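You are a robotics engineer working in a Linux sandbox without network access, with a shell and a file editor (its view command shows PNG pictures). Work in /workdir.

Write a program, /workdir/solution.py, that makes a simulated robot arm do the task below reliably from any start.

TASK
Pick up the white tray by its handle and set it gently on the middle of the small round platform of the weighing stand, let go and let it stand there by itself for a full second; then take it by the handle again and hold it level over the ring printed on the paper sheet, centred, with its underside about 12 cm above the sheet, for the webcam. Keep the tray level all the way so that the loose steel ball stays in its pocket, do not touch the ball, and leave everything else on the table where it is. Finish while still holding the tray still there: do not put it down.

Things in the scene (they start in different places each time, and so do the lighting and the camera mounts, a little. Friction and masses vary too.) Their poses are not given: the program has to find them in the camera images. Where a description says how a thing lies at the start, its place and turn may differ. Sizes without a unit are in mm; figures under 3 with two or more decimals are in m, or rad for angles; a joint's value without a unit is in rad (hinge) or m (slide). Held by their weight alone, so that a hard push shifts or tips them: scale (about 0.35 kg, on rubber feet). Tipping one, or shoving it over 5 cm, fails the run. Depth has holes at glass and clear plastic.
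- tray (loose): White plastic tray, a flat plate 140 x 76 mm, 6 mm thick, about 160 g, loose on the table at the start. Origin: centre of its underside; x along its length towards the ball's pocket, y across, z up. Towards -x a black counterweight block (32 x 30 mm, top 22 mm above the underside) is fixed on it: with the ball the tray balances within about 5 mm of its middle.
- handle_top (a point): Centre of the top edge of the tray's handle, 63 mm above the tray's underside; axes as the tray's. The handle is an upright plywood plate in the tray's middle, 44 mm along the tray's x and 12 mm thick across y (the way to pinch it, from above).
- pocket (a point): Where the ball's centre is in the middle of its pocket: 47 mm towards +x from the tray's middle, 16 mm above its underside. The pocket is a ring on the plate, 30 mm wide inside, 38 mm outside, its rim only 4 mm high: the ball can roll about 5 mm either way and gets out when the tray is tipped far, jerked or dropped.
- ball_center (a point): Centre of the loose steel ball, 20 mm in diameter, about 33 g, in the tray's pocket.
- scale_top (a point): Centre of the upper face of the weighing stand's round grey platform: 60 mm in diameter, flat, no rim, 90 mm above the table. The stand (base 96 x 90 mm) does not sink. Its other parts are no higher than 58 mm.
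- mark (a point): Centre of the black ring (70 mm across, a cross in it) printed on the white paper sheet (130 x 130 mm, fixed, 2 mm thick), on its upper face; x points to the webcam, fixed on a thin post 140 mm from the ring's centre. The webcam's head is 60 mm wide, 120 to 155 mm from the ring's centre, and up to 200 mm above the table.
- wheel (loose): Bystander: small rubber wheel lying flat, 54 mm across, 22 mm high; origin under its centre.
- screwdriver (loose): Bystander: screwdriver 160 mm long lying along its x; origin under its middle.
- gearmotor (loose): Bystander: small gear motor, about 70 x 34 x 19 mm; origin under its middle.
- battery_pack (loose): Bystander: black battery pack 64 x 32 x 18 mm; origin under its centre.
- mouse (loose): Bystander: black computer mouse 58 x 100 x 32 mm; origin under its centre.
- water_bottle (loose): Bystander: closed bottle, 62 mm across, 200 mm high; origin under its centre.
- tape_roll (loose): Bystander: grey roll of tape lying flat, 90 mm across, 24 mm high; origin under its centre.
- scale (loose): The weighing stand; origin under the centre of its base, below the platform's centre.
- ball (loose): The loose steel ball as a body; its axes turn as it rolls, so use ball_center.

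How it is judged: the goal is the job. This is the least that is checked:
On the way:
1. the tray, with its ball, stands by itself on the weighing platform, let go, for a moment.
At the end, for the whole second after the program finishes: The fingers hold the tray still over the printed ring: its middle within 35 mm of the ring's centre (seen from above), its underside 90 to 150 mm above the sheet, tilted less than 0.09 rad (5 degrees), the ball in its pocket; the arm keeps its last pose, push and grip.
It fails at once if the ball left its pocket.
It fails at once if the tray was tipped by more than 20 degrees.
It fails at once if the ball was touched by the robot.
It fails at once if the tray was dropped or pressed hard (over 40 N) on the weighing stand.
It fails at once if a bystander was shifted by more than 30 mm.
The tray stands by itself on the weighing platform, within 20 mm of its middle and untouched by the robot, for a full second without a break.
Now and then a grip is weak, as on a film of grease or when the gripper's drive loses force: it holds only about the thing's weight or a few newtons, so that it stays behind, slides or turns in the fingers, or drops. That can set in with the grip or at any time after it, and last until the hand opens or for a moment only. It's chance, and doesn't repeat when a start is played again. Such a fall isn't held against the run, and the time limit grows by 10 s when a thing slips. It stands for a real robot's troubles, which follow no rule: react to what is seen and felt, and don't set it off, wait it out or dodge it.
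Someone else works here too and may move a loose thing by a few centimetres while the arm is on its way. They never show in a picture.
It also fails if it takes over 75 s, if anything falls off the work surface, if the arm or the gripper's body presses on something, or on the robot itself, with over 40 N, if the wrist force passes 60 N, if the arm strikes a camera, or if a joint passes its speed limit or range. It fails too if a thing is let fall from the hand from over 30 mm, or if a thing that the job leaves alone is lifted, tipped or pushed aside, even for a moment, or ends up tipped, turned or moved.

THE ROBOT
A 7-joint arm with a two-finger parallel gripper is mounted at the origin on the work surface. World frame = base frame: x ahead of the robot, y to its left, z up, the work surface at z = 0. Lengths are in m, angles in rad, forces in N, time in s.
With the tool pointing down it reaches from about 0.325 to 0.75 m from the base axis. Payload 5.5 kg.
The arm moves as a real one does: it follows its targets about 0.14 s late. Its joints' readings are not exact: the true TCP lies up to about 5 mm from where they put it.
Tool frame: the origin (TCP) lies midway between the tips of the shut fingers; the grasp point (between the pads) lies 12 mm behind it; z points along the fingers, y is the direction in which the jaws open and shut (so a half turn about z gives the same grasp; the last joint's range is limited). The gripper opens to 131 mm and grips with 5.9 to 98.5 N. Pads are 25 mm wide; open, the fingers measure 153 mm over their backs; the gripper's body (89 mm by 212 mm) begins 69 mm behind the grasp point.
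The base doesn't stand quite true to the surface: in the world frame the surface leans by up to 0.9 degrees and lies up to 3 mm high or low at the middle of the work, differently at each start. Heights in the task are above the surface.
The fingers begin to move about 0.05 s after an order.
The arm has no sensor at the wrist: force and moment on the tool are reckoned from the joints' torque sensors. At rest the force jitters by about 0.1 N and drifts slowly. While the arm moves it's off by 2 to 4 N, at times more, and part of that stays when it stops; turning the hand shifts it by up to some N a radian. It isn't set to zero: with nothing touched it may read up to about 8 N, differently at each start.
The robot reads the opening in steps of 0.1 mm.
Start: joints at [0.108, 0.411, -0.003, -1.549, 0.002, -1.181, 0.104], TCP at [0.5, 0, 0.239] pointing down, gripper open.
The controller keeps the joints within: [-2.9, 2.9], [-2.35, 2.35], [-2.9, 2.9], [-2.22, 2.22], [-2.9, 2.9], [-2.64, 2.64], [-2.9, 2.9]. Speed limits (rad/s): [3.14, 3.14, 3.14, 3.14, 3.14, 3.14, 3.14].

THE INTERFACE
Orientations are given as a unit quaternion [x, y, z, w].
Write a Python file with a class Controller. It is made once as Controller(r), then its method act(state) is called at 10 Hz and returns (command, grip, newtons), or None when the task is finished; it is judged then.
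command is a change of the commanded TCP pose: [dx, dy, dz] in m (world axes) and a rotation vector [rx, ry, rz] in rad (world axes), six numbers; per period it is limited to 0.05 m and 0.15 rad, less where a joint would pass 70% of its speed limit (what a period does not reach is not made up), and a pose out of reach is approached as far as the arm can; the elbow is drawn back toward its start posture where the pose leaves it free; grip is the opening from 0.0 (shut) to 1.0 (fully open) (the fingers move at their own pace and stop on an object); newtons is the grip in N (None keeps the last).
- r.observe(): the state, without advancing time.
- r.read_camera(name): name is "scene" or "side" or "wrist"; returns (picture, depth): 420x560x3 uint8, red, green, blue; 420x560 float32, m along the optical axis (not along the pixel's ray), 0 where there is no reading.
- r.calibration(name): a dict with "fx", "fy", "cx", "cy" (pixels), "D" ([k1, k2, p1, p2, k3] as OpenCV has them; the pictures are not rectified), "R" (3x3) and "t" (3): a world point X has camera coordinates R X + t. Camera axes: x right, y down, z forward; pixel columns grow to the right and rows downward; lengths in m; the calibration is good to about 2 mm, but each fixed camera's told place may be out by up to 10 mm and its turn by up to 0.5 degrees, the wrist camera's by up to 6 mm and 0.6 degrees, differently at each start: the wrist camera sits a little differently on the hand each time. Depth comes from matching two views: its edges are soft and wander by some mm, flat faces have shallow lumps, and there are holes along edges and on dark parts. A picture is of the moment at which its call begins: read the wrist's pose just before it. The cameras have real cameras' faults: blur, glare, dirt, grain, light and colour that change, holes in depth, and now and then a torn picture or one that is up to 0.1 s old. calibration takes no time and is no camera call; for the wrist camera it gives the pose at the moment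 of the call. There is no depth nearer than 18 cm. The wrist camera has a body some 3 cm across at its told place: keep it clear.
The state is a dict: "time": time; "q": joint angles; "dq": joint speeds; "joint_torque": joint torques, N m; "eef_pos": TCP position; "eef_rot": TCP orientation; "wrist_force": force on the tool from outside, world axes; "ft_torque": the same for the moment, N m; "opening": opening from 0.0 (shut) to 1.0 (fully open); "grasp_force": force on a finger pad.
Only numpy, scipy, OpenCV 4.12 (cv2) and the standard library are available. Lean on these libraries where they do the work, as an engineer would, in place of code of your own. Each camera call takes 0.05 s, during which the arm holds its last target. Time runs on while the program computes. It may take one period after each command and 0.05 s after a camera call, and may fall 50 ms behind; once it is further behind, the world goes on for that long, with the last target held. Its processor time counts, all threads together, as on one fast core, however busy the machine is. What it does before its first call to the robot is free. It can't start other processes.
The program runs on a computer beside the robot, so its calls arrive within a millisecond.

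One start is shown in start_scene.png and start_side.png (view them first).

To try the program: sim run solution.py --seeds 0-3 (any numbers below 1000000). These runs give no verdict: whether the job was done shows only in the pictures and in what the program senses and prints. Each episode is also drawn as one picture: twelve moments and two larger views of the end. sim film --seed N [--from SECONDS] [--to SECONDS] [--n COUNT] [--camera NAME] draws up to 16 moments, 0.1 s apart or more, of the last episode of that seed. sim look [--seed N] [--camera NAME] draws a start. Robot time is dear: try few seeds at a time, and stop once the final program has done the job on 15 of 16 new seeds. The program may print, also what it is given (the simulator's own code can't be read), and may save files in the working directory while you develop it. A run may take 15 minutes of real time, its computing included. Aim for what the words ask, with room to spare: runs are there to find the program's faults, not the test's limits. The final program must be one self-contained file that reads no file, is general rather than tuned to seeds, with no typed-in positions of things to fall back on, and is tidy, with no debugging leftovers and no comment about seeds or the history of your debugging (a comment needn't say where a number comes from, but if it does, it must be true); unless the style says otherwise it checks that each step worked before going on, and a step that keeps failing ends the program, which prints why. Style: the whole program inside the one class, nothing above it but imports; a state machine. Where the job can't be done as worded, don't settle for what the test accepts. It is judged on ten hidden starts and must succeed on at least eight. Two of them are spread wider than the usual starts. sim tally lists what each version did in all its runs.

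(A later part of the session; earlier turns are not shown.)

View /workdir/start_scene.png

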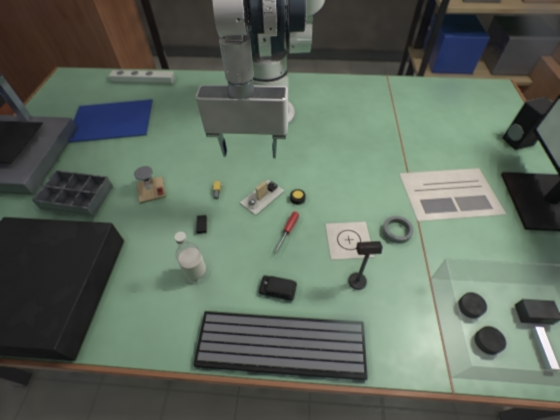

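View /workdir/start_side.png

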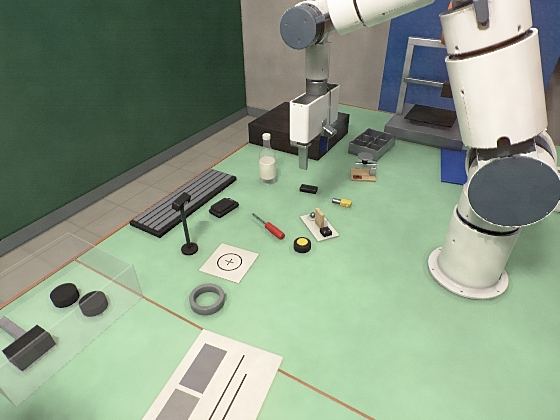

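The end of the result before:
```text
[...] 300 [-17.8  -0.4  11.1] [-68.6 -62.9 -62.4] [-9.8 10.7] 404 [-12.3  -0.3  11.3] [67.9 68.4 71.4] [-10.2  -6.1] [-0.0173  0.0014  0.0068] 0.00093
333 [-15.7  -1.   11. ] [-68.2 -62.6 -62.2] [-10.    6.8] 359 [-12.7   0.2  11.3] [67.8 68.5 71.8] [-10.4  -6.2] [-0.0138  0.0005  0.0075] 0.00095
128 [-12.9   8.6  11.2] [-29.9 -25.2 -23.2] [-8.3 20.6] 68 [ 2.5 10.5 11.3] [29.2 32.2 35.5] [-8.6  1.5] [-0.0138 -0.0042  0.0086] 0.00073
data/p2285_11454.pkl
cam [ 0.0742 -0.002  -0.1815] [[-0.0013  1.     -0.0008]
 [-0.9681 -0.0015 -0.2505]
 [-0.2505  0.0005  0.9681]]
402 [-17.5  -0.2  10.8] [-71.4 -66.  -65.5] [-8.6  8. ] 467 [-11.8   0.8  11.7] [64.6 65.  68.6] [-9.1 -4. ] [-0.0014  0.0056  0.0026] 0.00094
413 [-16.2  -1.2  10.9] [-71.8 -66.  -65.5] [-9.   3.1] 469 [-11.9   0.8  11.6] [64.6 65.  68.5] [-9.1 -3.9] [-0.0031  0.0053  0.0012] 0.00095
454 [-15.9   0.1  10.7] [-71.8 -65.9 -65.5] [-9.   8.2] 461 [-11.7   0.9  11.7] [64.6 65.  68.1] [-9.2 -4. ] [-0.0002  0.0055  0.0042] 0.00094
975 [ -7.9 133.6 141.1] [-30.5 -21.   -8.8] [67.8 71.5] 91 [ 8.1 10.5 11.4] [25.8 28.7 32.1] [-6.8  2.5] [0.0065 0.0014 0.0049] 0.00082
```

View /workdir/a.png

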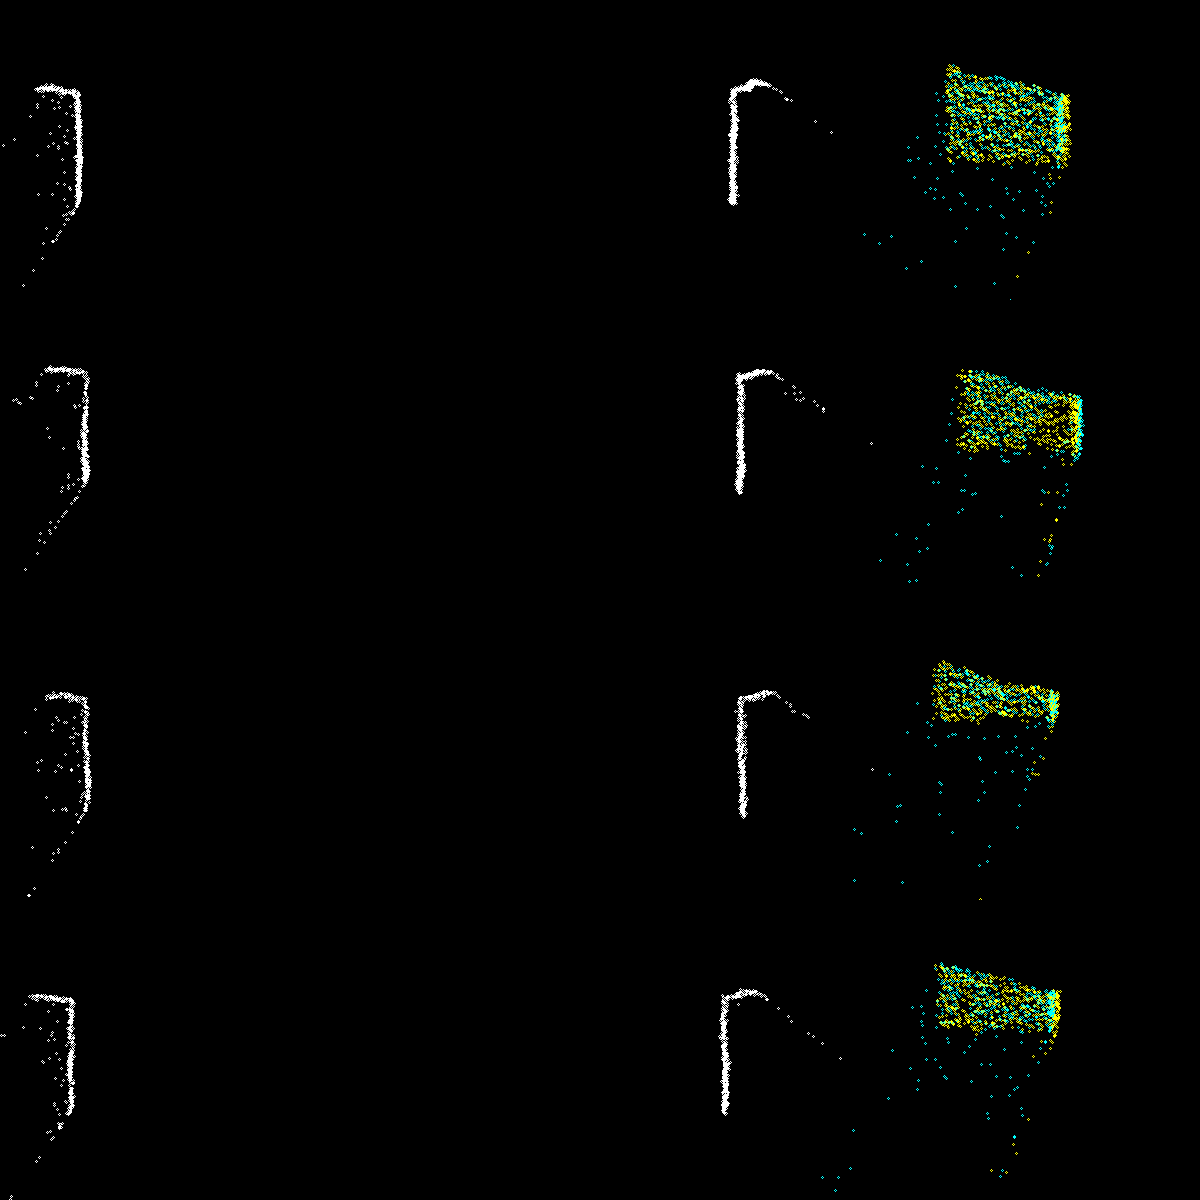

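```bash
cd /workdir; cat > solution.py <<'E'
from types import SimpleNamespace

import cv2
import numpy as np
from scipy import ndimage, optimize
from scipy.spatial.transform import Rotation


class Controller:
    """Weighs the tray on the stand, then holds it over the printed ring.

    A state machine: each state is a generator that yields one robot command per period and
    returns the name of the next state. Lengths are in m; "height" means above the table.
    """

    # The things, as the task describes them.
    PLATE_HALF = np.array([0.070, 0.038])
    PLATE_THICKNESS = 0.006
    HANDLE_HEIGHT = 0.063
    HANDLE_THICKNESS = 0.012
    PLATFORM_RADIUS = 0.030
    PLATFORM_HEIGHT = 0.090
    RING_RADIUS = 0.035
    SHEET_THICKNESS = 0.002
    SHOW_HEIGHT = 0.120

    # The hand and the arm.
    PERIOD = 0.1
    FULL_OPENING = 0.131
    PAD_HALF_WIDTH = 0.0125
    BODY_HALF = np.array([0.045, 0.106])
    REACH = (0.34, 0.74)
    DOWN = Rotation.from_quat([1, 0, 0, 0])

    # How the job is done.
    VIEWPOINTS = [(0.51, 0.0, 0.38), (0.51, -0.21, 0.38), (0.51, 0.21, 0.38),
                  (0.62, 0.2, 0.36), (0.62, -0.2, 0.36), (0.40, -0.25, 0.38), (0.40, 0.25, 0.38)]
    TRAVEL_HEIGHT = 0.25    # empty fingers clear everything on the table
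    CARRY_HEIGHT = 0.118    # the tray's underside clears the platform, the hand's body the tall things
    GRASP_HEIGHT = 0.025    # fingertips above the tray's underside
    STRADDLE = 0.080        # opening while the fingers pass down beside the handle
    GRIP_FORCE = 35.0
    MAX_FORCE = 98.0
    MAX_TRIES = 5

    # Height map of the work area.
    MAP_ORIGIN = np.array([0.15, -0.70])
    MAP_SHAPE = (85, 140)
    CELL = 0.01

    def __init__(self, r):
        self.r = r
        self.rays = {name: self.pixel_rays(r.calibration(name)) for name in ("scene", "side", "wrist")}
        self.state = r.observe()
        self.sync_target()
        self.gap, self.force = self.FULL_OPENING, self.GRIP_FORCE
        self.mount_error = np.zeros(3)
        self.heights = np.zeros(self.MAP_SHAPE)
        self.tray = self.platform = self.ring = None
        self.held = None
        self.weighed = False
        self.tries = {}
        self.enter("survey")

    # ------------------------------------------------------------------ state machine

    def act(self, state):
        self.state = state
        while self.step is not None:
            try:
                return next(self.step)
            except StopIteration as finished:
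                self.enter(finished.value)
        return None

    def enter(self, name):
        print(f"{self.state['time']:5.1f} s  {name}")
        self.step = None if name in ("done", "failed") else getattr(self, "state_" + name)()

    def retry(self, name, why):
        """The state to go to after a setback: `name`, unless that setback keeps coming."""
        self.tries[why] = self.tries.get(why, 0) + 1
        if self.tries[why] >= self.MAX_TRIES:
            return self.give_up(f"{why}, {self.MAX_TRIES} times")
        print("  setback:", why)
        return name

    @staticmethod
    def give_up(why):
        print("Giving up:", why)
        return "failed"

    def state_survey(self):
        """Look down from above until the tray, the platform and the ring are all found."""
        for count, viewpoint in enumerate(self.VIEWPOINTS):
            yield from self.move(viewpoint, self.upright(0.0), speed=0.45)
            yield from self.settle()
            if count == 0:
                yield from self.calibrate_wrist_camera()
                self.add_to_map(self.look("scene"))
                self.add_to_map(self.look("side"))
            view = self.look()
            self.add_to_map(view)
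            self.tray = self.better(self.tray, self.find_tray(view, 0.0), view)
            self.platform = self.better(self.platform, self.find_platform(view), view)
            self.ring = self.better(self.ring, self.find_ring(view), view)
            if count >= 2 and self.tray and self.platform and self.ring:
                return "approach"
        missing = [name for name in ("tray", "platform", "ring") if getattr(self, name) is None]
        return self.give_up("could not find the " + " or the ".join(missing))

    def state_approach(self):
        """Bring the open fingers down on both sides of the handle, looking again at each stop."""
        self.gap, self.force = self.FULL_OPENING, self.GRIP_FORCE
        travel_z = self.ring.pos[2] + self.TRAVEL_HEIGHT
        if self.target_pos[2] < travel_z - 0.01:
            yield from self.move([*self.target_pos[:2], travel_z], speed=0.3)
        yield from self.move([*self.tray.pos[:2], travel_z], self.grasp_turn(), speed=0.4)
        yield from self.settle()
        view = self.look()
        tray = self.find_tray(view, 0.0) or self.find_tray(view, self.PLATFORM_HEIGHT)
        if tray is None:
            return self.retry("approach", "the tray is not to be seen lying level")
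        self.tray = tray
        if np.linalg.norm(tray.pos[:2] - self.target_pos[:2]) > 0.015:
            yield from self.move([*tray.pos[:2], travel_z], self.grasp_turn())

        yield from self.move(tray.pos + [0, 0, self.HANDLE_HEIGHT + 0.02], self.grasp_turn(), speed=0.25)
        yield from self.settle()
        tray = self.find_tray(self.look(), self.tray.height)
        if tray is None:
            return self.retry("approach", "lost sight of the tray on the way down")
        shift = np.linalg.norm(tray.pos[:2] - self.target_pos[:2])
        self.tray, self.gap = tray, self.STRADDLE
        if shift > 0.008:
            yield from self.move([*tray.pos[:2], self.target_pos[2]], self.grasp_turn())
        arrived = yield from self.move(tray.pos + [0, 0, self.GRASP_HEIGHT], self.grasp_turn(),
                                       speed=0.08, guard=self.bump_guard())
        return "grasp" if arrived else self.retry("approach", "the fingers met something")

    def state_grasp(self):
        """Check that the handle is between the fingers, then close on it softly."""
        yield from self.settle()
        tray = self.fit_tray(self.look(), self.tray.pos, self.tray.yaw, self.tray.height)
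        if tray is None:
            return self.retry("approach", "the tray is not under the hand")
        self.tray = tray
        offset = self.target_rot.inv().apply(tray.pos + [0, 0, self.GRASP_HEIGHT] - self.target_pos)
        if np.linalg.norm(offset[:2]) > 0.012:
            return self.retry("approach", "the tray was moved")
        if np.linalg.norm(offset) > 0.002:
            yield from self.move(tray.pos + [0, 0, self.GRASP_HEIGHT], self.grasp_turn(), speed=0.03)

        self.force = self.GRIP_FORCE
        if self.gap > 0.024:
            self.gap = 0.024
            yield from self.pause(0.3)
        for self.gap in np.arange(0.021, 0.008, -0.003):
            yield self.command()
        self.gap = 0.0
        yield from self.pause(0.4)
        self.sync_target()
        self.held = self.measure_hold() if self.handle_pinched() else None
        if self.held is None:
            yield from self.let_go()
            return self.retry("grasp", "the fingers did not get the handle")
        self.grasped = self.held
        return "lift"

    def state_lift(self):
        """Raise the tray a little and check that it has come along."""
        yield from self.move(self.target_pos + [0, 0, 0.012], speed=0.04, guard=self.slipping)
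        yield from self.pause(0.2)
        if self.slipping():
            yield from self.move(self.tray.pos + [0, 0, self.GRASP_HEIGHT], speed=0.03)
            yield from self.let_go()
            return self.retry("grasp", "the tray did not come up with the hand")
        return "to_ring" if self.weighed else "to_stand"

    def state_to_stand(self):
        """Carry the tray to beside the platform, where the wrist camera sees both."""
        yaw = self.placing_yaw()
        goal = min((self.platform.pos[:2] + self.turn2d(yaw) @ (-0.045, side * 0.085) for side in (-1, 1)),
                   key=lambda xy: np.linalg.norm(xy - self.target_pos[:2]) + 10 * self.crowding(xy[None]))
        z = self.platform.pos[2] - self.PLATFORM_HEIGHT + self.CARRY_HEIGHT
        if not (yield from self.carry(np.r_[goal, z], yaw)):
            return "rescue"
        yield from self.settle()
        platform = self.find_platform(self.look())
        if platform is None:
            return self.retry("to_stand", "the platform is not to be seen")
        self.platform = platform
        return "set_down"

    def state_set_down(self):
        """Centre the tray over the platform and lower it until the platform carries it."""
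        yaw = self.hand_yaw()
        top = self.platform.pos
        for clearance, speed in ((0.018, 0.14), (0.005, 0.04)):
            if not (yield from self.move(*self.hand_pose(top + [0, 0, clearance], yaw), speed, self.slipping)):
                return "rescue"
        if not (yield from self.touch_down(0.012)):
            return self.retry("to_stand", "the tray did not meet the platform")
        self.tray = SimpleNamespace(pos=top, yaw=yaw, height=self.PLATFORM_HEIGHT)
        return "stand_alone"

    def state_stand_alone(self):
        """Let go, and see the tray stand on the platform for well over a second."""
        yield from self.let_go()
        yield from self.pause(1.4)
        tray = self.fit_tray(self.look(), self.tray.pos, self.tray.yaw, self.tray.height)
        if tray is None:
            return self.retry("approach", "the tray did not stay on the platform")
        self.tray = tray
        off_centre = np.linalg.norm(tray.pos[:2] - self.platform.pos[:2])
        print(f"  standing {off_centre * 1000:.1f} mm from the platform's middle")
        self.weighed = off_centre < 0.012
        return "grasp" if self.weighed else self.retry("grasp", "the tray stood off centre")

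    def state_to_ring(self):
        """Carry the tray to its place over the ring."""
        goal = self.ring.pos + [0, 0, self.SHOW_HEIGHT]
        arrived = yield from self.carry(goal, self.nearest_yaw(goal))
        return "show" if arrived else "rescue"

    def state_show(self):
        """Finish once the tray is seen to be still and firmly held."""
        for _ in range(4):
            yield self.command()
            if self.slipping():
                return "rescue"
        return "done"

    def state_rescue(self):
        """The tray moved in the fingers."""
        self.force = self.MAX_FORCE
        for _ in range(20):
            yield self.command()
            self.slipping()
        return self.give_up("slip")

    # ------------------------------------------------------------------ motion

    def command(self, pos=None, rot=None):
        """The robot command that takes the target pose to (pos, rot)."""
        change = np.zeros(6)
        if pos is not None:
            change = np.r_[pos - self.target_pos, (rot * self.target_rot.inv()).as_rotvec()]
            self.target_pos, self.target_rot = pos, rot
        return change, self.gap / self.FULL_OPENING, self.force

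    def sync_target(self):
        """Take the pose of the arm at rest as the commanded one."""
        self.target_pos = np.array(self.state["eef_pos"])
        self.target_rot = Rotation.from_quat(self.state["eef_rot"])

    def pause(self, seconds):
        for _ in range(round(seconds / self.PERIOD)):
            yield self.command()

    def settle(self):
        yield from self.pause(0.4)
        self.sync_target()

    def move(self, pos, rot=None, speed=0.2, guard=None, via=None, turn_speed=1.2):
        """Minimum-jerk move, bent towards `via`, at peak `speed`. False if `guard` stopped it."""
        start, end = self.target_pos, np.asarray(pos, float)
        start_rot = self.target_rot
        turn = np.zeros(3) if rot is None else (rot * start_rot.inv()).as_rotvec()
        via = (start + end) / 2 if via is None else via
        length = np.linalg.norm(via - start) + np.linalg.norm(end - via)
        seconds = max(1.875 * length / speed, 1.875 * np.linalg.norm(turn) / turn_speed,
                      np.sqrt(length / speed) * 1.2, 0.3)
        for t in np.linspace(0, 1, int(np.ceil(seconds / self.PERIOD)) + 1)[1:]:
            if guard is not None and guard():
                return False
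            u = t ** 3 * (10 - 15 * t + 6 * t * t)
            yield self.command(self.curve(start, via, end, u), Rotation.from_rotvec(turn * u) * start_rot)
        return True

    @staticmethod
    def curve(start, via, end, u):
        return (1 - u) ** 2 * start + 2 * u * (1 - u) * via + u ** 2 * end

    def bump_guard(self):
        """A guard that trips when something pushes the hand up."""
        rest = self.state["wrist_force"][2]
        return lambda: self.state["wrist_force"][2] - rest > 9.0

    def carry(self, goal, yaw):
        """Take the tray's underside to `goal`, round the tall things or else over them."""
        end, rot = self.hand_pose(goal, yaw)
        via = self.plan_route(self.target_pos[:2], end[:2])
        z = end[2] if via is not None else end[2] + self.TRAVEL_HEIGHT - self.CARRY_HEIGHT
        legs = [([*self.target_pos[:2], z], None, None),
                ([*end[:2], z], rot, None if via is None else np.r_[via, z]),
                (end, rot, None)]
        for pos, turn, bend in legs:
            if turn is None and abs(pos[2] - self.target_pos[2]) < 0.002 or turn is not None and via is not None and bend is None:
                continue
            if not (yield from self.move(pos, turn, 0.25, self.slipping, bend, turn_speed=1.0)):
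                return False
        return True

    def touch_down(self, travel):
        """Creep down until the hand feels the tray's support. False if it feels none."""
        yield from self.pause(0.3)
        forces = []
        for _ in range(round(travel / 0.0006)):
            forces.append(self.state["wrist_force"][2])
            if forces[-1] - np.median(forces) > 3.0:
                return True
            yield self.command(self.target_pos - [0, 0, 0.0006], self.target_rot)
        return False

    def let_go(self):
        """Ease the grip off, then open clear of the handle."""
        self.force = 8.0
        yield from self.pause(0.2)
        for self.gap in (0.011, 0.014, 0.018, 0.026, 0.040):
            yield self.command()
        self.held = None

    def upright(self, yaw):
        return Rotation.from_euler("z", yaw) * self.DOWN

    def hand_yaw(self):
        x_axis = self.target_rot.apply([1, 0, 0])
        return np.arctan2(x_axis[1], x_axis[0])

    @staticmethod
    def turn2d(yaw):
        return np.array([[np.cos(yaw), -np.sin(yaw)], [np.sin(yaw), np.cos(yaw)]])

    def grasp_turn(self):
        """Of the two orientations that pinch the handle, the one nearer the hand's present one."""
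        yaw = self.hand_yaw()
        return self.upright(yaw + (self.tray.yaw - yaw + np.pi / 2) % np.pi - np.pi / 2)

    def nearest_yaw(self, pos):
        """The hand's yaw, changed only if the last joint would come near its limit at `pos`."""
        bearing = np.arctan2(pos[1], pos[0])
        return np.clip(self.hand_yaw(), bearing - 2.2, bearing + 2.2)

    def hand_pose(self, tray_pos, yaw):
        """Where the hand must be for the held tray to lie level with its underside at `tray_pos`."""
        rot = self.upright(yaw)
        return tray_pos - rot.apply([0, 0, self.held.depth + self.PLATE_THICKNESS]), rot

    # ------------------------------------------------------------------ planning

    def cells(self, xy):
        index = np.floor((xy - self.MAP_ORIGIN) / self.CELL).astype(int)
        return tuple(np.clip(index, 0, np.array(self.MAP_SHAPE) - 1).T)

    def add_to_map(self, view):
        """Enter a view into the height map, without the robot and the blurred edges of the depth."""
        kernel = np.ones((3, 3), np.uint8)
        spread = cv2.dilate(view.depth, kernel) - cv2.erode(np.where(view.depth > 0, view.depth, 9), kernel)
        use = (spread < 0.025 * view.depth) & (view.height > 0.012) & (view.height < 0.25)
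        use &= np.linalg.norm(view.points[..., :2], axis=2) > 0.25
        cells, heights = self.cells(view.points[use][:, :2]), view.height[use]
        count, top = np.zeros(self.MAP_SHAPE), np.zeros(self.MAP_SHAPE)
        np.add.at(count, cells, 1)
        np.maximum.at(top, cells, heights)
        self.heights = np.maximum(self.heights, np.where(count >= 3, top, 0))

    def room(self, xy, height):
        """Distance from each of the points to the nearest thing taller than `height`."""
        return ndimage.distance_transform_edt(self.heights < height, self.CELL)[self.cells(xy)]

    def crowding(self, xy):
        """By how much a tray carried through the points lacks room, or the arm lacks reach."""
        radius = np.linalg.norm(xy, axis=-1)
        wanted = np.linalg.norm(self.PLATE_HALF) + 0.04
        lack = np.maximum(wanted - self.room(xy, self.CARRY_HEIGHT - 0.008),
                          np.maximum(self.REACH[0] - radius, radius - self.REACH[1]))
        return max(lack.max(), 0.0)

    def plan_route(self, start, end):
        """Control point of the least bent route with room for the tray, or None."""
        across = self.turn2d(np.pi / 2) @ (end - start) / max(np.linalg.norm(end - start), 1e-6)
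        allowed = self.crowding(np.array([start, end])) + 0.005
        u = np.linspace(0, 1, 40)[:, None]
        for bend in sorted(np.arange(-0.44, 0.45, 0.04), key=abs):
            via = (start + end) / 2 + bend * across
            if self.crowding(self.curve(start, via, end, u)) <= allowed:
                return via
        return None

    def placing_yaw(self):
        """The smallest turn of the hand that keeps its body off tall things at the stand."""
        centre = self.platform.pos[:2]
        body = np.mgrid[-1:1:5j, -1:1:11j].reshape(2, -1).T * self.BODY_HALF
        yaw, bearing = self.hand_yaw(), np.arctan2(centre[1], centre[0])

        def cost(option):
            room = self.room(centre + body @ self.turn2d(option).T, 0.16).min()
            return abs(option - yaw) + 100 * max(0.04 - room, 0)

        return min([self.nearest_yaw(centre), *(bearing + np.arange(-2.0, 2.1, 0.25))], key=cost)

    # ------------------------------------------------------------------ seeing

    @staticmethod
    def intrinsics(cal):
        return np.array([[cal["fx"], 0, cal["cx"]], [0, cal["fy"], cal["cy"]], [0, 0, 1]])

    def pixel_rays(self, cal):
        pixels = np.mgrid[:420, :560][::-1].reshape(2, -1).T.astype(np.float32)
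        xy = cv2.undistortPoints(pixels[:, None].copy(), self.intrinsics(cal), np.asarray(cal["D"]))
        return np.dstack([xy.reshape(420, 560, 2), np.ones((420, 560), np.float32)])

    @staticmethod
    def fit_plane(points):
        """Coefficients (a, b, c) of z = a x + b y + c through most of the points."""
        design = np.c_[points[:, :2], np.ones(len(points))]
        miss = points[:, 2] - np.median(points[:, 2])
        for _ in range(6):
            miss = np.abs(miss - np.median(miss))
            keep = miss <= 2.5 * np.median(miss)
            plane = np.linalg.lstsq(design[keep], points[keep, 2], rcond=None)[0]
            miss = points[:, 2] - design @ plane
        return plane

    def look(self, name="wrist"):
        """A picture with its world points and their heights (NaN where there is no depth)."""
        cal = self.r.calibration(name)
        picture, depth = self.r.read_camera(name)
        eye = -cal["R"].T @ cal["t"]
        if name == "wrist":
            eye = eye - self.target_rot.apply(self.mount_error)
        points = (self.rays[name] * depth[..., None]) @ cal["R"].astype(np.float32) + eye.astype(np.float32)
        sample = points[::5, ::5][depth[::5, ::5] > 0]
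        sample = sample[(np.abs(sample[:, 2]) < 0.03) & (np.linalg.norm(sample[:, :2] - (0.5, 0), axis=1) < 0.5)]
        table = self.fit_plane(sample) if len(sample) > 100 else np.zeros(3)
        height = points[..., 2] - points[..., :2] @ table[:2] - table[2]
        height[depth == 0] = np.nan
        return SimpleNamespace(picture=picture, depth=depth, points=points, height=height,
                               table=table, eye=eye, cal=cal)

    def near_points(self, stride):
        """What the wrist camera sees within 30 cm, in the tool frame."""
        state, cal = self.r.observe(), self.r.calibration("wrist")
        depth = self.r.read_camera("wrist")[1][::stride, ::stride]
        near = (depth > 0) & (depth < 0.3)
        world = (self.rays["wrist"][::stride, ::stride][near] * depth[near, None] - cal["t"]) @ cal["R"]
        return (world - state["eef_pos"]) @ Rotation.from_quat(state["eef_rot"]).as_matrix() - self.mount_error

    def calibrate_wrist_camera(self):
        """Find how far the wrist camera's told place is out, from where it sees the open fingertips."""
        for _ in range(3):
            points = self.near_points(1)
            points = points[(np.abs(points[:, 0]) < 0.03) & (np.abs(points[:, 2]) < 0.03)]
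            pads = [points[np.abs(points[:, 1] - side * self.FULL_OPENING / 2) < 0.015] for side in (-1, 1)]
            if min(map(len, pads)) > 40:
                error = np.array([np.mean([np.percentile(pad[:, 0], 97) for pad in pads]) - self.PAD_HALF_WIDTH,
                                  np.mean([np.median(pad[:, 1]) for pad in pads]),
                                  min(np.percentile(pad[:, 2], 93) for pad in pads)])
                if np.linalg.norm(error) < 0.014:
                    self.mount_error = error
                    return
            yield self.command()
        print("  fingertips not seen: using the wrist camera's told place")

    @staticmethod
    def better(old, new, view):
        """Of two sightings of a thing, the one made from more nearly above it."""
        if new is None:
            return old
        new.aside = np.linalg.norm(new.pos[:2] - view.eye[:2])
        return new if old is None or new.aside < old.aside else old

    @staticmethod
    def above_table(view, xy, height):
        return np.r_[xy, view.table @ np.r_[xy, 1] + height]

    @staticmethod
    def blobs(view, low, high):
        """Each connected patch between two heights: (centre, length, width, yaw, top height)."""
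        mask = (view.height > low) & (view.height < high)
        labels, _ = ndimage.label(cv2.morphologyEx(mask.astype(np.uint8), cv2.MORPH_OPEN, np.ones((2, 2))))
        for label, box in enumerate(ndimage.find_objects(labels), 1):
            patch = (labels[box] == label) & mask[box]
            if patch.sum() >= 60:
                centre, (a, b), degrees = cv2.minAreaRect(view.points[box][patch][:, :2] * 1000)
                yield (np.array(centre) / 1000, max(a, b) / 1000, min(a, b) / 1000,
                       np.radians(degrees + (90 if b > a else 0)), np.percentile(view.height[box][patch], 70))

    def fit_outline(self, view, level, distance, guess, reach):
        """Fit a flat face at height `level`, whose signed distance is `distance(xy, pose)`.

        Rays that end on that level belong inside the outline, rays that pass through it outside.
        Returns the pose, or None if the view does not bear the outline out.
        """
        stride = 2 if view.eye[2] - level < 0.33 else 1
        height, points = view.height[::stride, ::stride], view.points[::stride, ::stride, :2]
        use = height < level + 0.003
        height, eye_height = height[use], view.eye[2] - view.table @ np.r_[view.eye[:2], 1]
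        xy = view.eye[:2] + (points[use] - view.eye[:2]) * ((eye_height - level) / (eye_height - height))[:, None]
        near = np.abs(xy - guess[:2]).max(axis=1) < reach
        xy, sign = xy[near], np.where(height[near] > level - 0.003, 1.0, -1.0)
        pose = np.array(guess, float)
        for band, scale in ((0.015, 0.004), (0.005, 0.001)):
            edge = np.abs(distance(xy, pose)) < band
            if min((sign[edge] > 0).sum(), (sign[edge] < 0).sum()) < 40:
                return None
            pose = optimize.least_squares(
                lambda p: np.logaddexp(0, sign[edge] * distance(xy[edge], p) / 0.0005) * 0.0005,
                pose, loss="cauchy", f_scale=scale, x_scale=[0.001, 0.001, 0.02][:len(pose)],
                xtol=1e-5, ftol=1e-4, gtol=None, max_nfev=15).x
        d = distance(xy, pose)
        inside, around = sign[d < -0.003], sign[(d > 0.003) & (d < 0.012)]
        if len(inside) < 150 or len(around) < 50 or np.mean(inside < 0) > 0.06 or np.mean(around > 0) > 0.2:
            return None
        return pose

    def plate_distance(self, xy, pose):
        outside = np.abs((xy - pose[:2]) @ self.turn2d(pose[2])) - self.PLATE_HALF
        return np.maximum(outside[:, 0], outside[:, 1])

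    def fit_tray(self, view, pos, yaw, height):
        """The pose of the tray's underside, refined from a guess; None if it is not near there."""
        guess = np.r_[pos[:2], yaw]
        level = np.abs(view.height - height - self.PLATE_THICKNESS) < 0.009
        on_plate = self.plate_distance(view.points[level][:, :2], guess) < -0.004
        if on_plate.sum() < 200:
            return None
        top = np.median(view.height[level][on_plate])
        pose = self.fit_outline(view, top, self.plate_distance, guess, 0.11)
        if pose is None:
            return None
        height = top - self.PLATE_THICKNESS
        return SimpleNamespace(pos=self.above_table(view, pose[:2], height), yaw=pose[2], height=height)

    def find_tray(self, view, support):
        """Find the tray, standing at about height `support`, by its handle."""
        top = support + self.HANDLE_HEIGHT
        for centre, length, width, yaw, height in self.blobs(view, top - 0.013, top + 0.015):
            if 0.028 < length < 0.058 and width < 0.024:
                tray = self.fit_tray(view, centre, yaw, max(height - self.HANDLE_HEIGHT, support))
                if tray is not None:
                    return tray
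        return None

    def find_platform(self, view):
        """Find the centre of the stand's platform."""
        def distance(xy, pose):
            return np.linalg.norm(xy - pose, axis=1) - self.PLATFORM_RADIUS

        for centre, length, width, _, _ in self.blobs(view, self.PLATFORM_HEIGHT - 0.007, self.PLATFORM_HEIGHT + 0.007):
            if 0.045 < length < 0.075 and width > 0.025:
                level = np.abs(view.height - self.PLATFORM_HEIGHT) < 0.007
                height = np.median(view.height[level][distance(view.points[level][:, :2], centre) < 0])
                pose = self.fit_outline(view, height, distance, centre, 0.06)
                if pose is not None:
                    return SimpleNamespace(pos=self.above_table(view, pose, height))
        return None

    def find_ring(self, view):
        """Find the printed ring as a thin dark circle in a plan view of the table."""
        step = 0.0015
        grid = np.moveaxis(np.mgrid[-0.30:0.16:step, -0.38:0.38:step], 0, -1) + view.eye[:2]
        z = grid @ view.table[:2] + view.table[2] + self.SHEET_THICKNESS
        camera = (np.dstack([grid, z]) - view.eye) @ view.cal["R"].T
        coarse = cv2.projectPoints(camera[::4, ::4].reshape(-1, 3), np.zeros(3), np.zeros(3),
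                                   self.intrinsics(view.cal), np.asarray(view.cal["D"]))[0]
        coarse = coarse.reshape(*camera[::4, ::4].shape[:2], 2).astype(np.float32)
        rows, columns = np.mgrid[:grid.shape[0], :grid.shape[1]].astype(np.float32) / 4
        pixels = cv2.remap(coarse, columns, rows, cv2.INTER_LINEAR, borderMode=cv2.BORDER_REPLICATE)

        def plan(image):
            return cv2.remap(image.astype(np.float32), pixels, None, cv2.INTER_LINEAR, borderMode=cv2.BORDER_REPLICATE)

        grey = cv2.GaussianBlur(plan(np.log(view.picture.mean(axis=2) + 10)), (0, 0), 0.8)
        lines = cv2.morphologyEx(grey, cv2.MORPH_BLACKHAT, np.ones((7, 7)))
        half = 32
        radius = np.hypot(*np.mgrid[-half:half + 1, -half:half + 1]) * step
        circle = np.exp(-((radius - (self.RING_RADIUS - 0.0005)) / 0.002) ** 2).astype(np.float32)
        score = cv2.matchTemplate(lines, circle, cv2.TM_CCOEFF_NORMED)
        raised = cv2.blur(plan(view.height > 0.008), (2 * half + 1,) * 2)[half:-half, half:-half]
        score[raised > 0.15] = 0
        _, best, _, (column, row) = cv2.minMaxLoc(score)
        self.ring_score = best
        if best < 0.5:
            return None
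        return SimpleNamespace(pos=self.above_table(view, grid[row + half, column + half], self.SHEET_THICKNESS))

    # ------------------------------------------------------------------ watching the grip

    def handle_pinched(self):
        return abs(self.state["opening"] * self.FULL_OPENING - self.HANDLE_THICKNESS) < 0.004

    def measure_hold(self):
        """How the tray hangs in the hand: its plate's depth beyond the fingertips, and its pitch."""
        points = self.near_points(2)
        x, y, z = points.T
        points = points[(x > 0.018) & (x < 0.062) & (np.abs(y) > 0.021) & (np.abs(y) < 0.034) & (z < 0.07)]
        if len(points) < 80:
            return None
        slope, roll, depth = self.fit_plane(points)
        return SimpleNamespace(depth=depth, pitch=np.arctan(slope), roll=roll, n=len(points))

    def slipping(self):
        now = self.measure_hold()
        return not self.handle_pinched() or now is None or abs(now.depth - self.grasped.depth) > 0.004 or abs(now.pitch - self.grasped.pitch) > 0.06
E
cat > off.py <<'E'
import pickle,glob,time,numpy as np,sys
from solution import Controller
np.set_printoptions(precision=4,suppress=True,linewidth=200)
class R:
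    def __init__(s,fr): s.fr=fr; s.f=fr[3]
    def observe(s): return s.f[4]
    def calibration(s,n): return s.f[3] if s.f[0]==n else [f for f in s.fr if f[0]==n][0][3]
    def read_camera(s,n): return s.f[1],s.f[2]
def P(o): return None if o is None else vars(o)
if __name__=='__main__':
  for f in sorted(glob.glob('data/p*.pkl')):
    fr,log=pickle.load(open(f,'rb')); r=R(fr); c=Controller(r)
    list(c.calibrate_wrist_camera()); print(f,c.mount_error)
    for i in range(2,9):
        r.f=fr[i]; c.state=r.observe(); c.sync_target()
        t=[time.process_time()]; v=c.look(); t.append(time.process_time())
        a=c.find_tray(v,0);t.append(time.process_time()); b=c.find_platform(v);t.append(time.process_time()); d=c.find_ring(v);t.append(time.process_time()); c.add_to_map(v);t.append(time.process_time())
        print(i,P(a),P(b),P(d),round(c.ring_score,2),np.round(np.diff(t)*1e3))
E
OMP_NUM_THREADS=1 OPENBLAS_NUM_THREADS=1 python3 off.py | sed 's/np.float64//g; s/array//g'
```

```text
  2.2 s  survey
data/p2280_10149.pkl [0.0004 0.0012 0.0013]
2 None {'pos': ([ 0.6149, -0.0003,  0.0901])} {'pos': ([ 0.4966, -0.3208,  0.0055])} 0.55 [23.  5. 46. 81. 19.]
3 {'pos': ([ 0.5285,  0.3425, -0.0006]), 'yaw': (2.919890879889285), 'height': (0.0003047704232622128)} {'pos': ([0.6146, 0.0003, 0.0901])} {'pos': ([ 0.4965, -0.3219,  0.0056])} 0.88 [22. 79. 59. 52. 17.]
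4 None {'pos': ([ 0.6115, -0.0015,  0.0895])} {'pos': ([ 0.4931, -0.3214,  0.0051])} 0.87 [22. 11. 63. 54. 20.]
5 {'pos': ([0.532 , 0.3427, 0.0001]), 'yaw': (2.9238449242498126), 'height': (0.0002986284667635553)} {'pos': ([ 0.6175, -0.0013,  0.091 ])} None 0.29 [21. 90. 63. 45. 18.]
6 {'pos': ([ 0.533 ,  0.3418, -0.0007]), 'yaw': (2.9207200702403457), 'height': (0.00010029218521591561)} None None 0.29 [ 20. 117.   4.  45.  18.]
7 None {'pos': ([ 0.6158, -0.0002,  0.0904])} {'pos': ([ 0.4978, -0.3199,  0.0051])} 0.58 [23.  4. 89. 48. 19.]
8 None None {'pos': ([ 0.4939, -0.3204,  0.0045])} 0.88 [22.  4.  4. 53. 19.]
  2.2 s  survey
data/p2281_10465.pkl [ 0.0034  0.0025 -0.0007]
2 None None {'pos': ([ 0.5585,  0.0003, -0.0019])} 0.86 [24.  3.  3. 64. 17.]
3 None None {'pos': ([ 0.5576,  0.0002, -0.0019])} 0.86 [21. 39.  3. 52. 16.]
4 {'pos': ([ 0.5362, -0.364 , -0.0077]), 'yaw': (1.812118154177256), 'height': (0.00015594437983031378)} None {'pos': ([ 0.5572,  0.0007, -0.0029])} 0.87 [ 20. 150.   4.  45.  19.]
5 None {'pos': ([0.513 , 0.41  , 0.0903])} {'pos': ([ 0.5594, -0.    , -0.0005])} 0.89 [18.  4. 54. 47. 17.]
6 None {'pos': ([0.5126, 0.4099, 0.0902])} None 0.45 [20.  4. 65. 46. 18.]
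7 None None {'pos': ([ 0.5588,  0.0014, -0.0018])} 0.89 [22.  4.  4. 51. 17.]
8 {'pos': ([ 0.5364, -0.3638, -0.0081]), 'yaw': (1.8169611163500419), 'height': (0.0001300860689458982)} None None 0.42 [ 20. 216.  58.  45.  17.]
  2.2 s  survey
data/p2284_11068.pkl [-0.0013  0.0028 -0.0065]
2 {'pos': ([ 0.4052, -0.2692,  0.0024]), 'yaw': (1.6660915801498566), 'height': (0.0003450856592435835)} {'pos': ([0.6172, 0.1927, 0.0897])} {'pos': ([ 0.6382, -0.0941,  0.0009])} 0.87 [18. 74. 30. 45. 17.]
3 {'pos': ([ 0.4041, -0.2708,  0.0022]), 'yaw': (1.6750835537394542), 'height': (0.0004319471248156086)} {'pos': ([0.6167, 0.1929, 0.0894])} {'pos': ([ 0.6374, -0.094 ,  0.0004])} 0.86 [19. 62. 55. 42. 15.]
4 {'pos': ([ 0.4018, -0.2701,  0.0021]), 'yaw': (1.667241392002912), 'height': (0.00039017375455298146)} None {'pos': ([ 0.6355, -0.0935, -0.    ])} 0.85 [17. 64.  3. 39. 17.]
5 None {'pos': ([0.6196, 0.1938, 0.09  ])} {'pos': ([ 0.6408, -0.0957,  0.0014])} 0.85 [15.  3. 55. 44. 15.]
6 None {'pos': ([0.6189, 0.1922, 0.0902])} None 0.28 [16.  3. 63. 44. 15.]
7 {'pos': ([ 0.4055, -0.2693,  0.0017]), 'yaw': (1.6667988015944903), 'height': (0.00010909229306497754)} {'pos': ([0.618 , 0.1926, 0.0904])} {'pos': ([ 0.6394, -0.094 ,  0.0011])} 0.79 [16. 88. 50. 49. 15.]
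8 {'pos': ([ 0.4021, -0.2701,  0.0017]), 'yaw': (1.6677764305021876), 'height': (0.00012990035333225892)} None None 0.27 [16. 86. 58. 42. 16.]
  2.2 s  survey
data/p2285_11454.pkl [-0.0013 -0.0005 -0.0046]
2 None {'pos': ([0.5944, 0.0398, 0.0883])} None 0.34 [19.  3. 22. 61. 18.]
3 {'pos': ([ 0.4333, -0.324 , -0.0035]), 'yaw': (1.5108130137055535), 'height': (0.00019185898824377982)} {'pos': ([0.5937, 0.0393, 0.0883])} None 0.29 [22. 72. 52. 41. 15.]
4 {'pos': ([ 0.43  , -0.3241, -0.0046]), 'yaw': (1.5144370713925277), 'height': (0.0001210843445785554)} {'pos': ([0.5903, 0.0382, 0.0868])} None 0.24 [ 15. 118.  48.  40.  17.]
5 None {'pos': ([0.5967, 0.0387, 0.09  ])} {'pos': ([0.4308, 0.3825, 0.0037])} 0.87 [14.  3. 64. 50. 18.]
6 None {'pos': ([0.5975, 0.0388, 0.0912])} {'pos': ([0.4325, 0.382 , 0.0024])} 0.88 [ 22. 133.  48.  45.  16.]
7 None {'pos': ([0.5948, 0.0396, 0.0887])} None 0.27 [16.  3. 54. 48. 16.]
8 {'pos': ([ 0.4313, -0.324 , -0.0053]), 'yaw': (1.5130820118069657), 'height': (0.00011201842511129184)} None None 0.3 [15. 84. 46. 41. 16.]
```

```bash
cd /workdir; python3 - <<'E'
s=open('solution.py').read()
s=s.replace("(0.51, -0.21, 0.38), (0.51, 0.21, 0.38)","(0.50, -0.25, 0.38), (0.50, 0.25, 0.38)")
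s=s.replace("if best < 0.5:","if best < 0.6:")
s=s.replace("""            edge = np.abs(distance(xy, pose)) < band
            if min((sign[edge] > 0).sum(), (sign[edge] < 0).sum()) < 40:
                return None
""","""            edge = np.flatnonzero(np.abs(distance(xy, pose)) < band)
            edge = edge[::len(edge) // 1500 + 1]
            if min((sign[edge] > 0).sum(), (sign[edge] < 0).sum()) < 40:
                return None
""")
open('solution.py','w').write(s)
E
cat > wrap.txt <<'E'


import pickle, time as _t, os as _os
_Base = Controller
class Controller(_Base):
    def __init__(s, r):
        s.L=[]; s.F=[]; s.H=[]; s.name=None; s.tag=f"{int(_t.time())%100000}_{_os.getpid()}"
        print('tag',s.tag); np.set_printoptions(precision=4,suppress=True,linewidth=200)
        super().__init__(r)
    def enter(s,name):
        s.name=name; super().enter(name)
    def look(s,name='wrist'):
        st=s.r.observe(); v=super().look(name); s.F.append((name,v.picture,v.depth,v.cal,st,s.name)); return v
    def measure_hold(s):
        h=super().measure_hold(); s.H.append((s.state['time'],None if h is None else dict(vars(h)))); return h
    def fit_tray(s,*a):
        o=super().fit_tray(*a)
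        if o: print('     tray',s.state['time'].__round__(1),o.pos,round(o.yaw,3),round(o.height,4))
        return o
    def find_platform(s,*a):
        o=super().find_platform(*a)
        if o: print('     plat',s.state['time'].__round__(1),o.pos)
        return o
    def act(s,st):
        try: c=super().act(st)
        except Exception:
            import traceback; print(traceback.format_exc()); c=None
        s.L.append((s.name,st,s.target_pos.copy(),s.gap,s.force))
        if c is None or st['time']>73:
            print('ring',s.ring and s.ring.pos,'mount',s.mount_error)
            for n in ('wrist','scene','side'): s.look(n)
            pickle.dump(dict(L=s.L,F=s.F,H=s.H,map=s.heights,mount=s.mount_error,ring=s.ring),open(f'/workdir/logs/{s.tag}.pkl','wb'))
            return None
        return c
E
mkdir -p logs; cat solution.py wrap.txt > dev.py; sim run dev.py --seeds 0-3
```

```text
seed 0: ran (13.2 s, 0.05 s of it while the program computed)
  peaks (forces smoothed over 0.04 s; joint_speed as a share of its limit): {'wrist_N': 2.55, 'joint_speed': 0.33}
  printed:
    tag 17121_6851
      0.1 s  survey
         plat 1.1 [ 0.4723 -0.0843  0.0902]
         plat 2.9 [ 0.4704 -0.0844  0.0912]
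         plat 5.4 [ 0.4757 -0.0846  0.0893]
         tray 6.5 [ 0.458  -0.1013 -0.0006] 0.291 -0.0009
         plat 6.5 [ 0.4751 -0.0847  0.0903]
      6.5 s  approach
      setback: the tray is not to be seen lying level
      8.7 s  approach
      setback: the tray is not to be seen lying level
      9.4 s  approach
      setback: the tray is not to be seen lying level
     10.2 s  approach
      setback: the tray is not to be seen lying level
     10.9 s  approach
    Giving up: the tray is not to be seen lying level, 5 times
     11.7 s  failed
    ring [0.434  0.2605 0.0054] mount [-0.0041  0.0027 -0.0039]
seed 1: ran (40.45 s, 0.05 s of it while the program computed)
  peaks (forces smoothed over 0.04 s; joint_speed as a share of its limit): {'wrist_N': 6.37, 'joint_speed': 0.48}
  printed:
    tag 17121_6852
      0.1 s  survey
         tray 1.1 [ 0.5389  0.0269 -0.0022] 1.369 0.0002
         plat 1.1 [ 0.4237 -0.3487  0.0913]
         tray 2.9 [ 0.5362  0.0272 -0.0026] 1.363 0.0003
         plat 2.9 [ 0.4205 -0.3481  0.0907]
         tray 5.4 [ 0.5423  0.027  -0.0014] 1.364 0.0002
      5.4 s  approach
         tray 8.1 [ 0.5404  0.0254 -0.0019] 1.368 0.0003
         tray 9.8 [ 0.5409  0.0264 -0.0018] 1.369 0.0002
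     11.2 s  grasp
         tray 11.7 [ 0.5414  0.0269 -0.0016] 1.369 0.0002
     12.9 s  lift
     14.2 s  to_stand
         plat 20.9 [ 0.4215 -0.3496  0.0906]
     20.9 s  set_down
     25.3 s  stand_alone
         tray 27.4 [ 0.4201 -0.3493  0.0907] 1.373 0.0907
      standing 1.5 mm from the platform's middle
     27.4 s  grasp
         tray 27.9 [ 0.4199 -0.3493  0.0907] 1.371 0.0907
     29.1 s  lift
     30.4 s  to_ring
     38.4 s  show
     39.0 s  done
    ring [0.3896 0.2954 0.0018] mount [-0.0032 -0.003  -0.0038]
seed 2: ran (32.45 s)
  peaks (forces smoothed over 0.04 s; joint_speed as a share of its limit): {'wrist_N': 12.45, 'joint_speed': 0.35}; upsets: ['scale was moved 19 mm at 17.4 s']
  printed:
    tag 17121_6854
      0.0 s  survey
         tray 1.1 [ 0.5145  0.2581 -0.0022] 1.865 0.0004
         plat 1.1 [ 0.4414 -0.0701  0.0871]
         plat 2.8 [ 0.4411 -0.0711  0.0852]
         tray 5.3 [0.5162 0.2596 0.0002] 1.868 0.0004
         plat 5.3 [ 0.4418 -0.0696  0.0896]
      5.3 s  approach
         tray 7.8 [ 0.5155  0.2616 -0.    ] 1.864 0.0002
         tray 9.6 [ 0.5159  0.2625 -0.0005] 1.868 0.0002
     11.1 s  grasp
         tray 11.5 [ 0.5165  0.2637 -0.0007] 1.868 0.0001
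     12.8 s  lift
     14.1 s  to_stand
         plat 18.7 [ 0.459  -0.0784  0.0865]
     18.7 s  set_down
     22.9 s  stand_alone
         tray 24.9 [ 0.4596 -0.0781  0.0857] -1.278 0.0901
      standing 0.7 mm from the platform's middle
     24.9 s  grasp
         tray 25.4 [ 0.4599 -0.0781  0.0857] -1.283 0.0901
     26.6 s  lift
     27.9 s  to_ring
     30.4 s  show
     30.9 s  done
    ring [ 0.4854 -0.223  -0.0031] mount [-0.005   0.0021 -0.0028]
seed 3: ran (38.35 s)
  peaks (forces smoothed over 0.04 s; joint_speed as a share of its limit): {'wrist_N': 12.37, 'joint_speed': 0.59}; upsets: ['scale was moved 25 mm at 8.6 s']
  printed:
    tag 17121_6855
      0.0 s  survey
         tray 1.1 [ 0.4523 -0.0927 -0.0056] 1.182 0.0001
         plat 1.1 [ 0.5436 -0.3392  0.0841]
         tray 2.8 [ 0.4507 -0.0926 -0.0054] 1.18 0.0002
         plat 2.8 [ 0.5417 -0.3384  0.0841]
         tray 5.3 [ 0.455  -0.0914 -0.0056] 1.175 0.0001
      5.3 s  approach
         tray 7.7 [ 0.4519 -0.0934 -0.0062] 1.184 0.0
         tray 9.4 [ 0.453  -0.0928 -0.0061] 1.18 0.0
     10.9 s  grasp
         tray 11.3 [ 0.4537 -0.0926 -0.0061] 1.183 -0.0
     12.6 s  lift
     13.8 s  to_stand
         plat 18.5 [ 0.5287 -0.3186  0.0836]
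     18.5 s  set_down
     22.6 s  stand_alone
         tray 24.7 [ 0.5276 -0.3183  0.0847] 1.177 0.0904
      standing 1.2 mm from the platform's middle
     24.7 s  grasp
         tray 25.1 [ 0.5273 -0.3183  0.0846] 1.173 0.0904
     26.4 s  lift
     27.7 s  to_ring
     36.3 s  show
     36.9 s  done
    ring [ 0.3916  0.3595 -0.0027] mount [-0.0007  0.0012 -0.0051]
seed 0 drawn, picture: /workdir/pics/film_12_0.png
seed 1 drawn, picture: /workdir/pics/film_12_1.png
seed 2 drawn, picture: /workdir/pics/film_12_2.png
seed 3 drawn, picture: /workdir/pics/film_12_3.png
4 run
```

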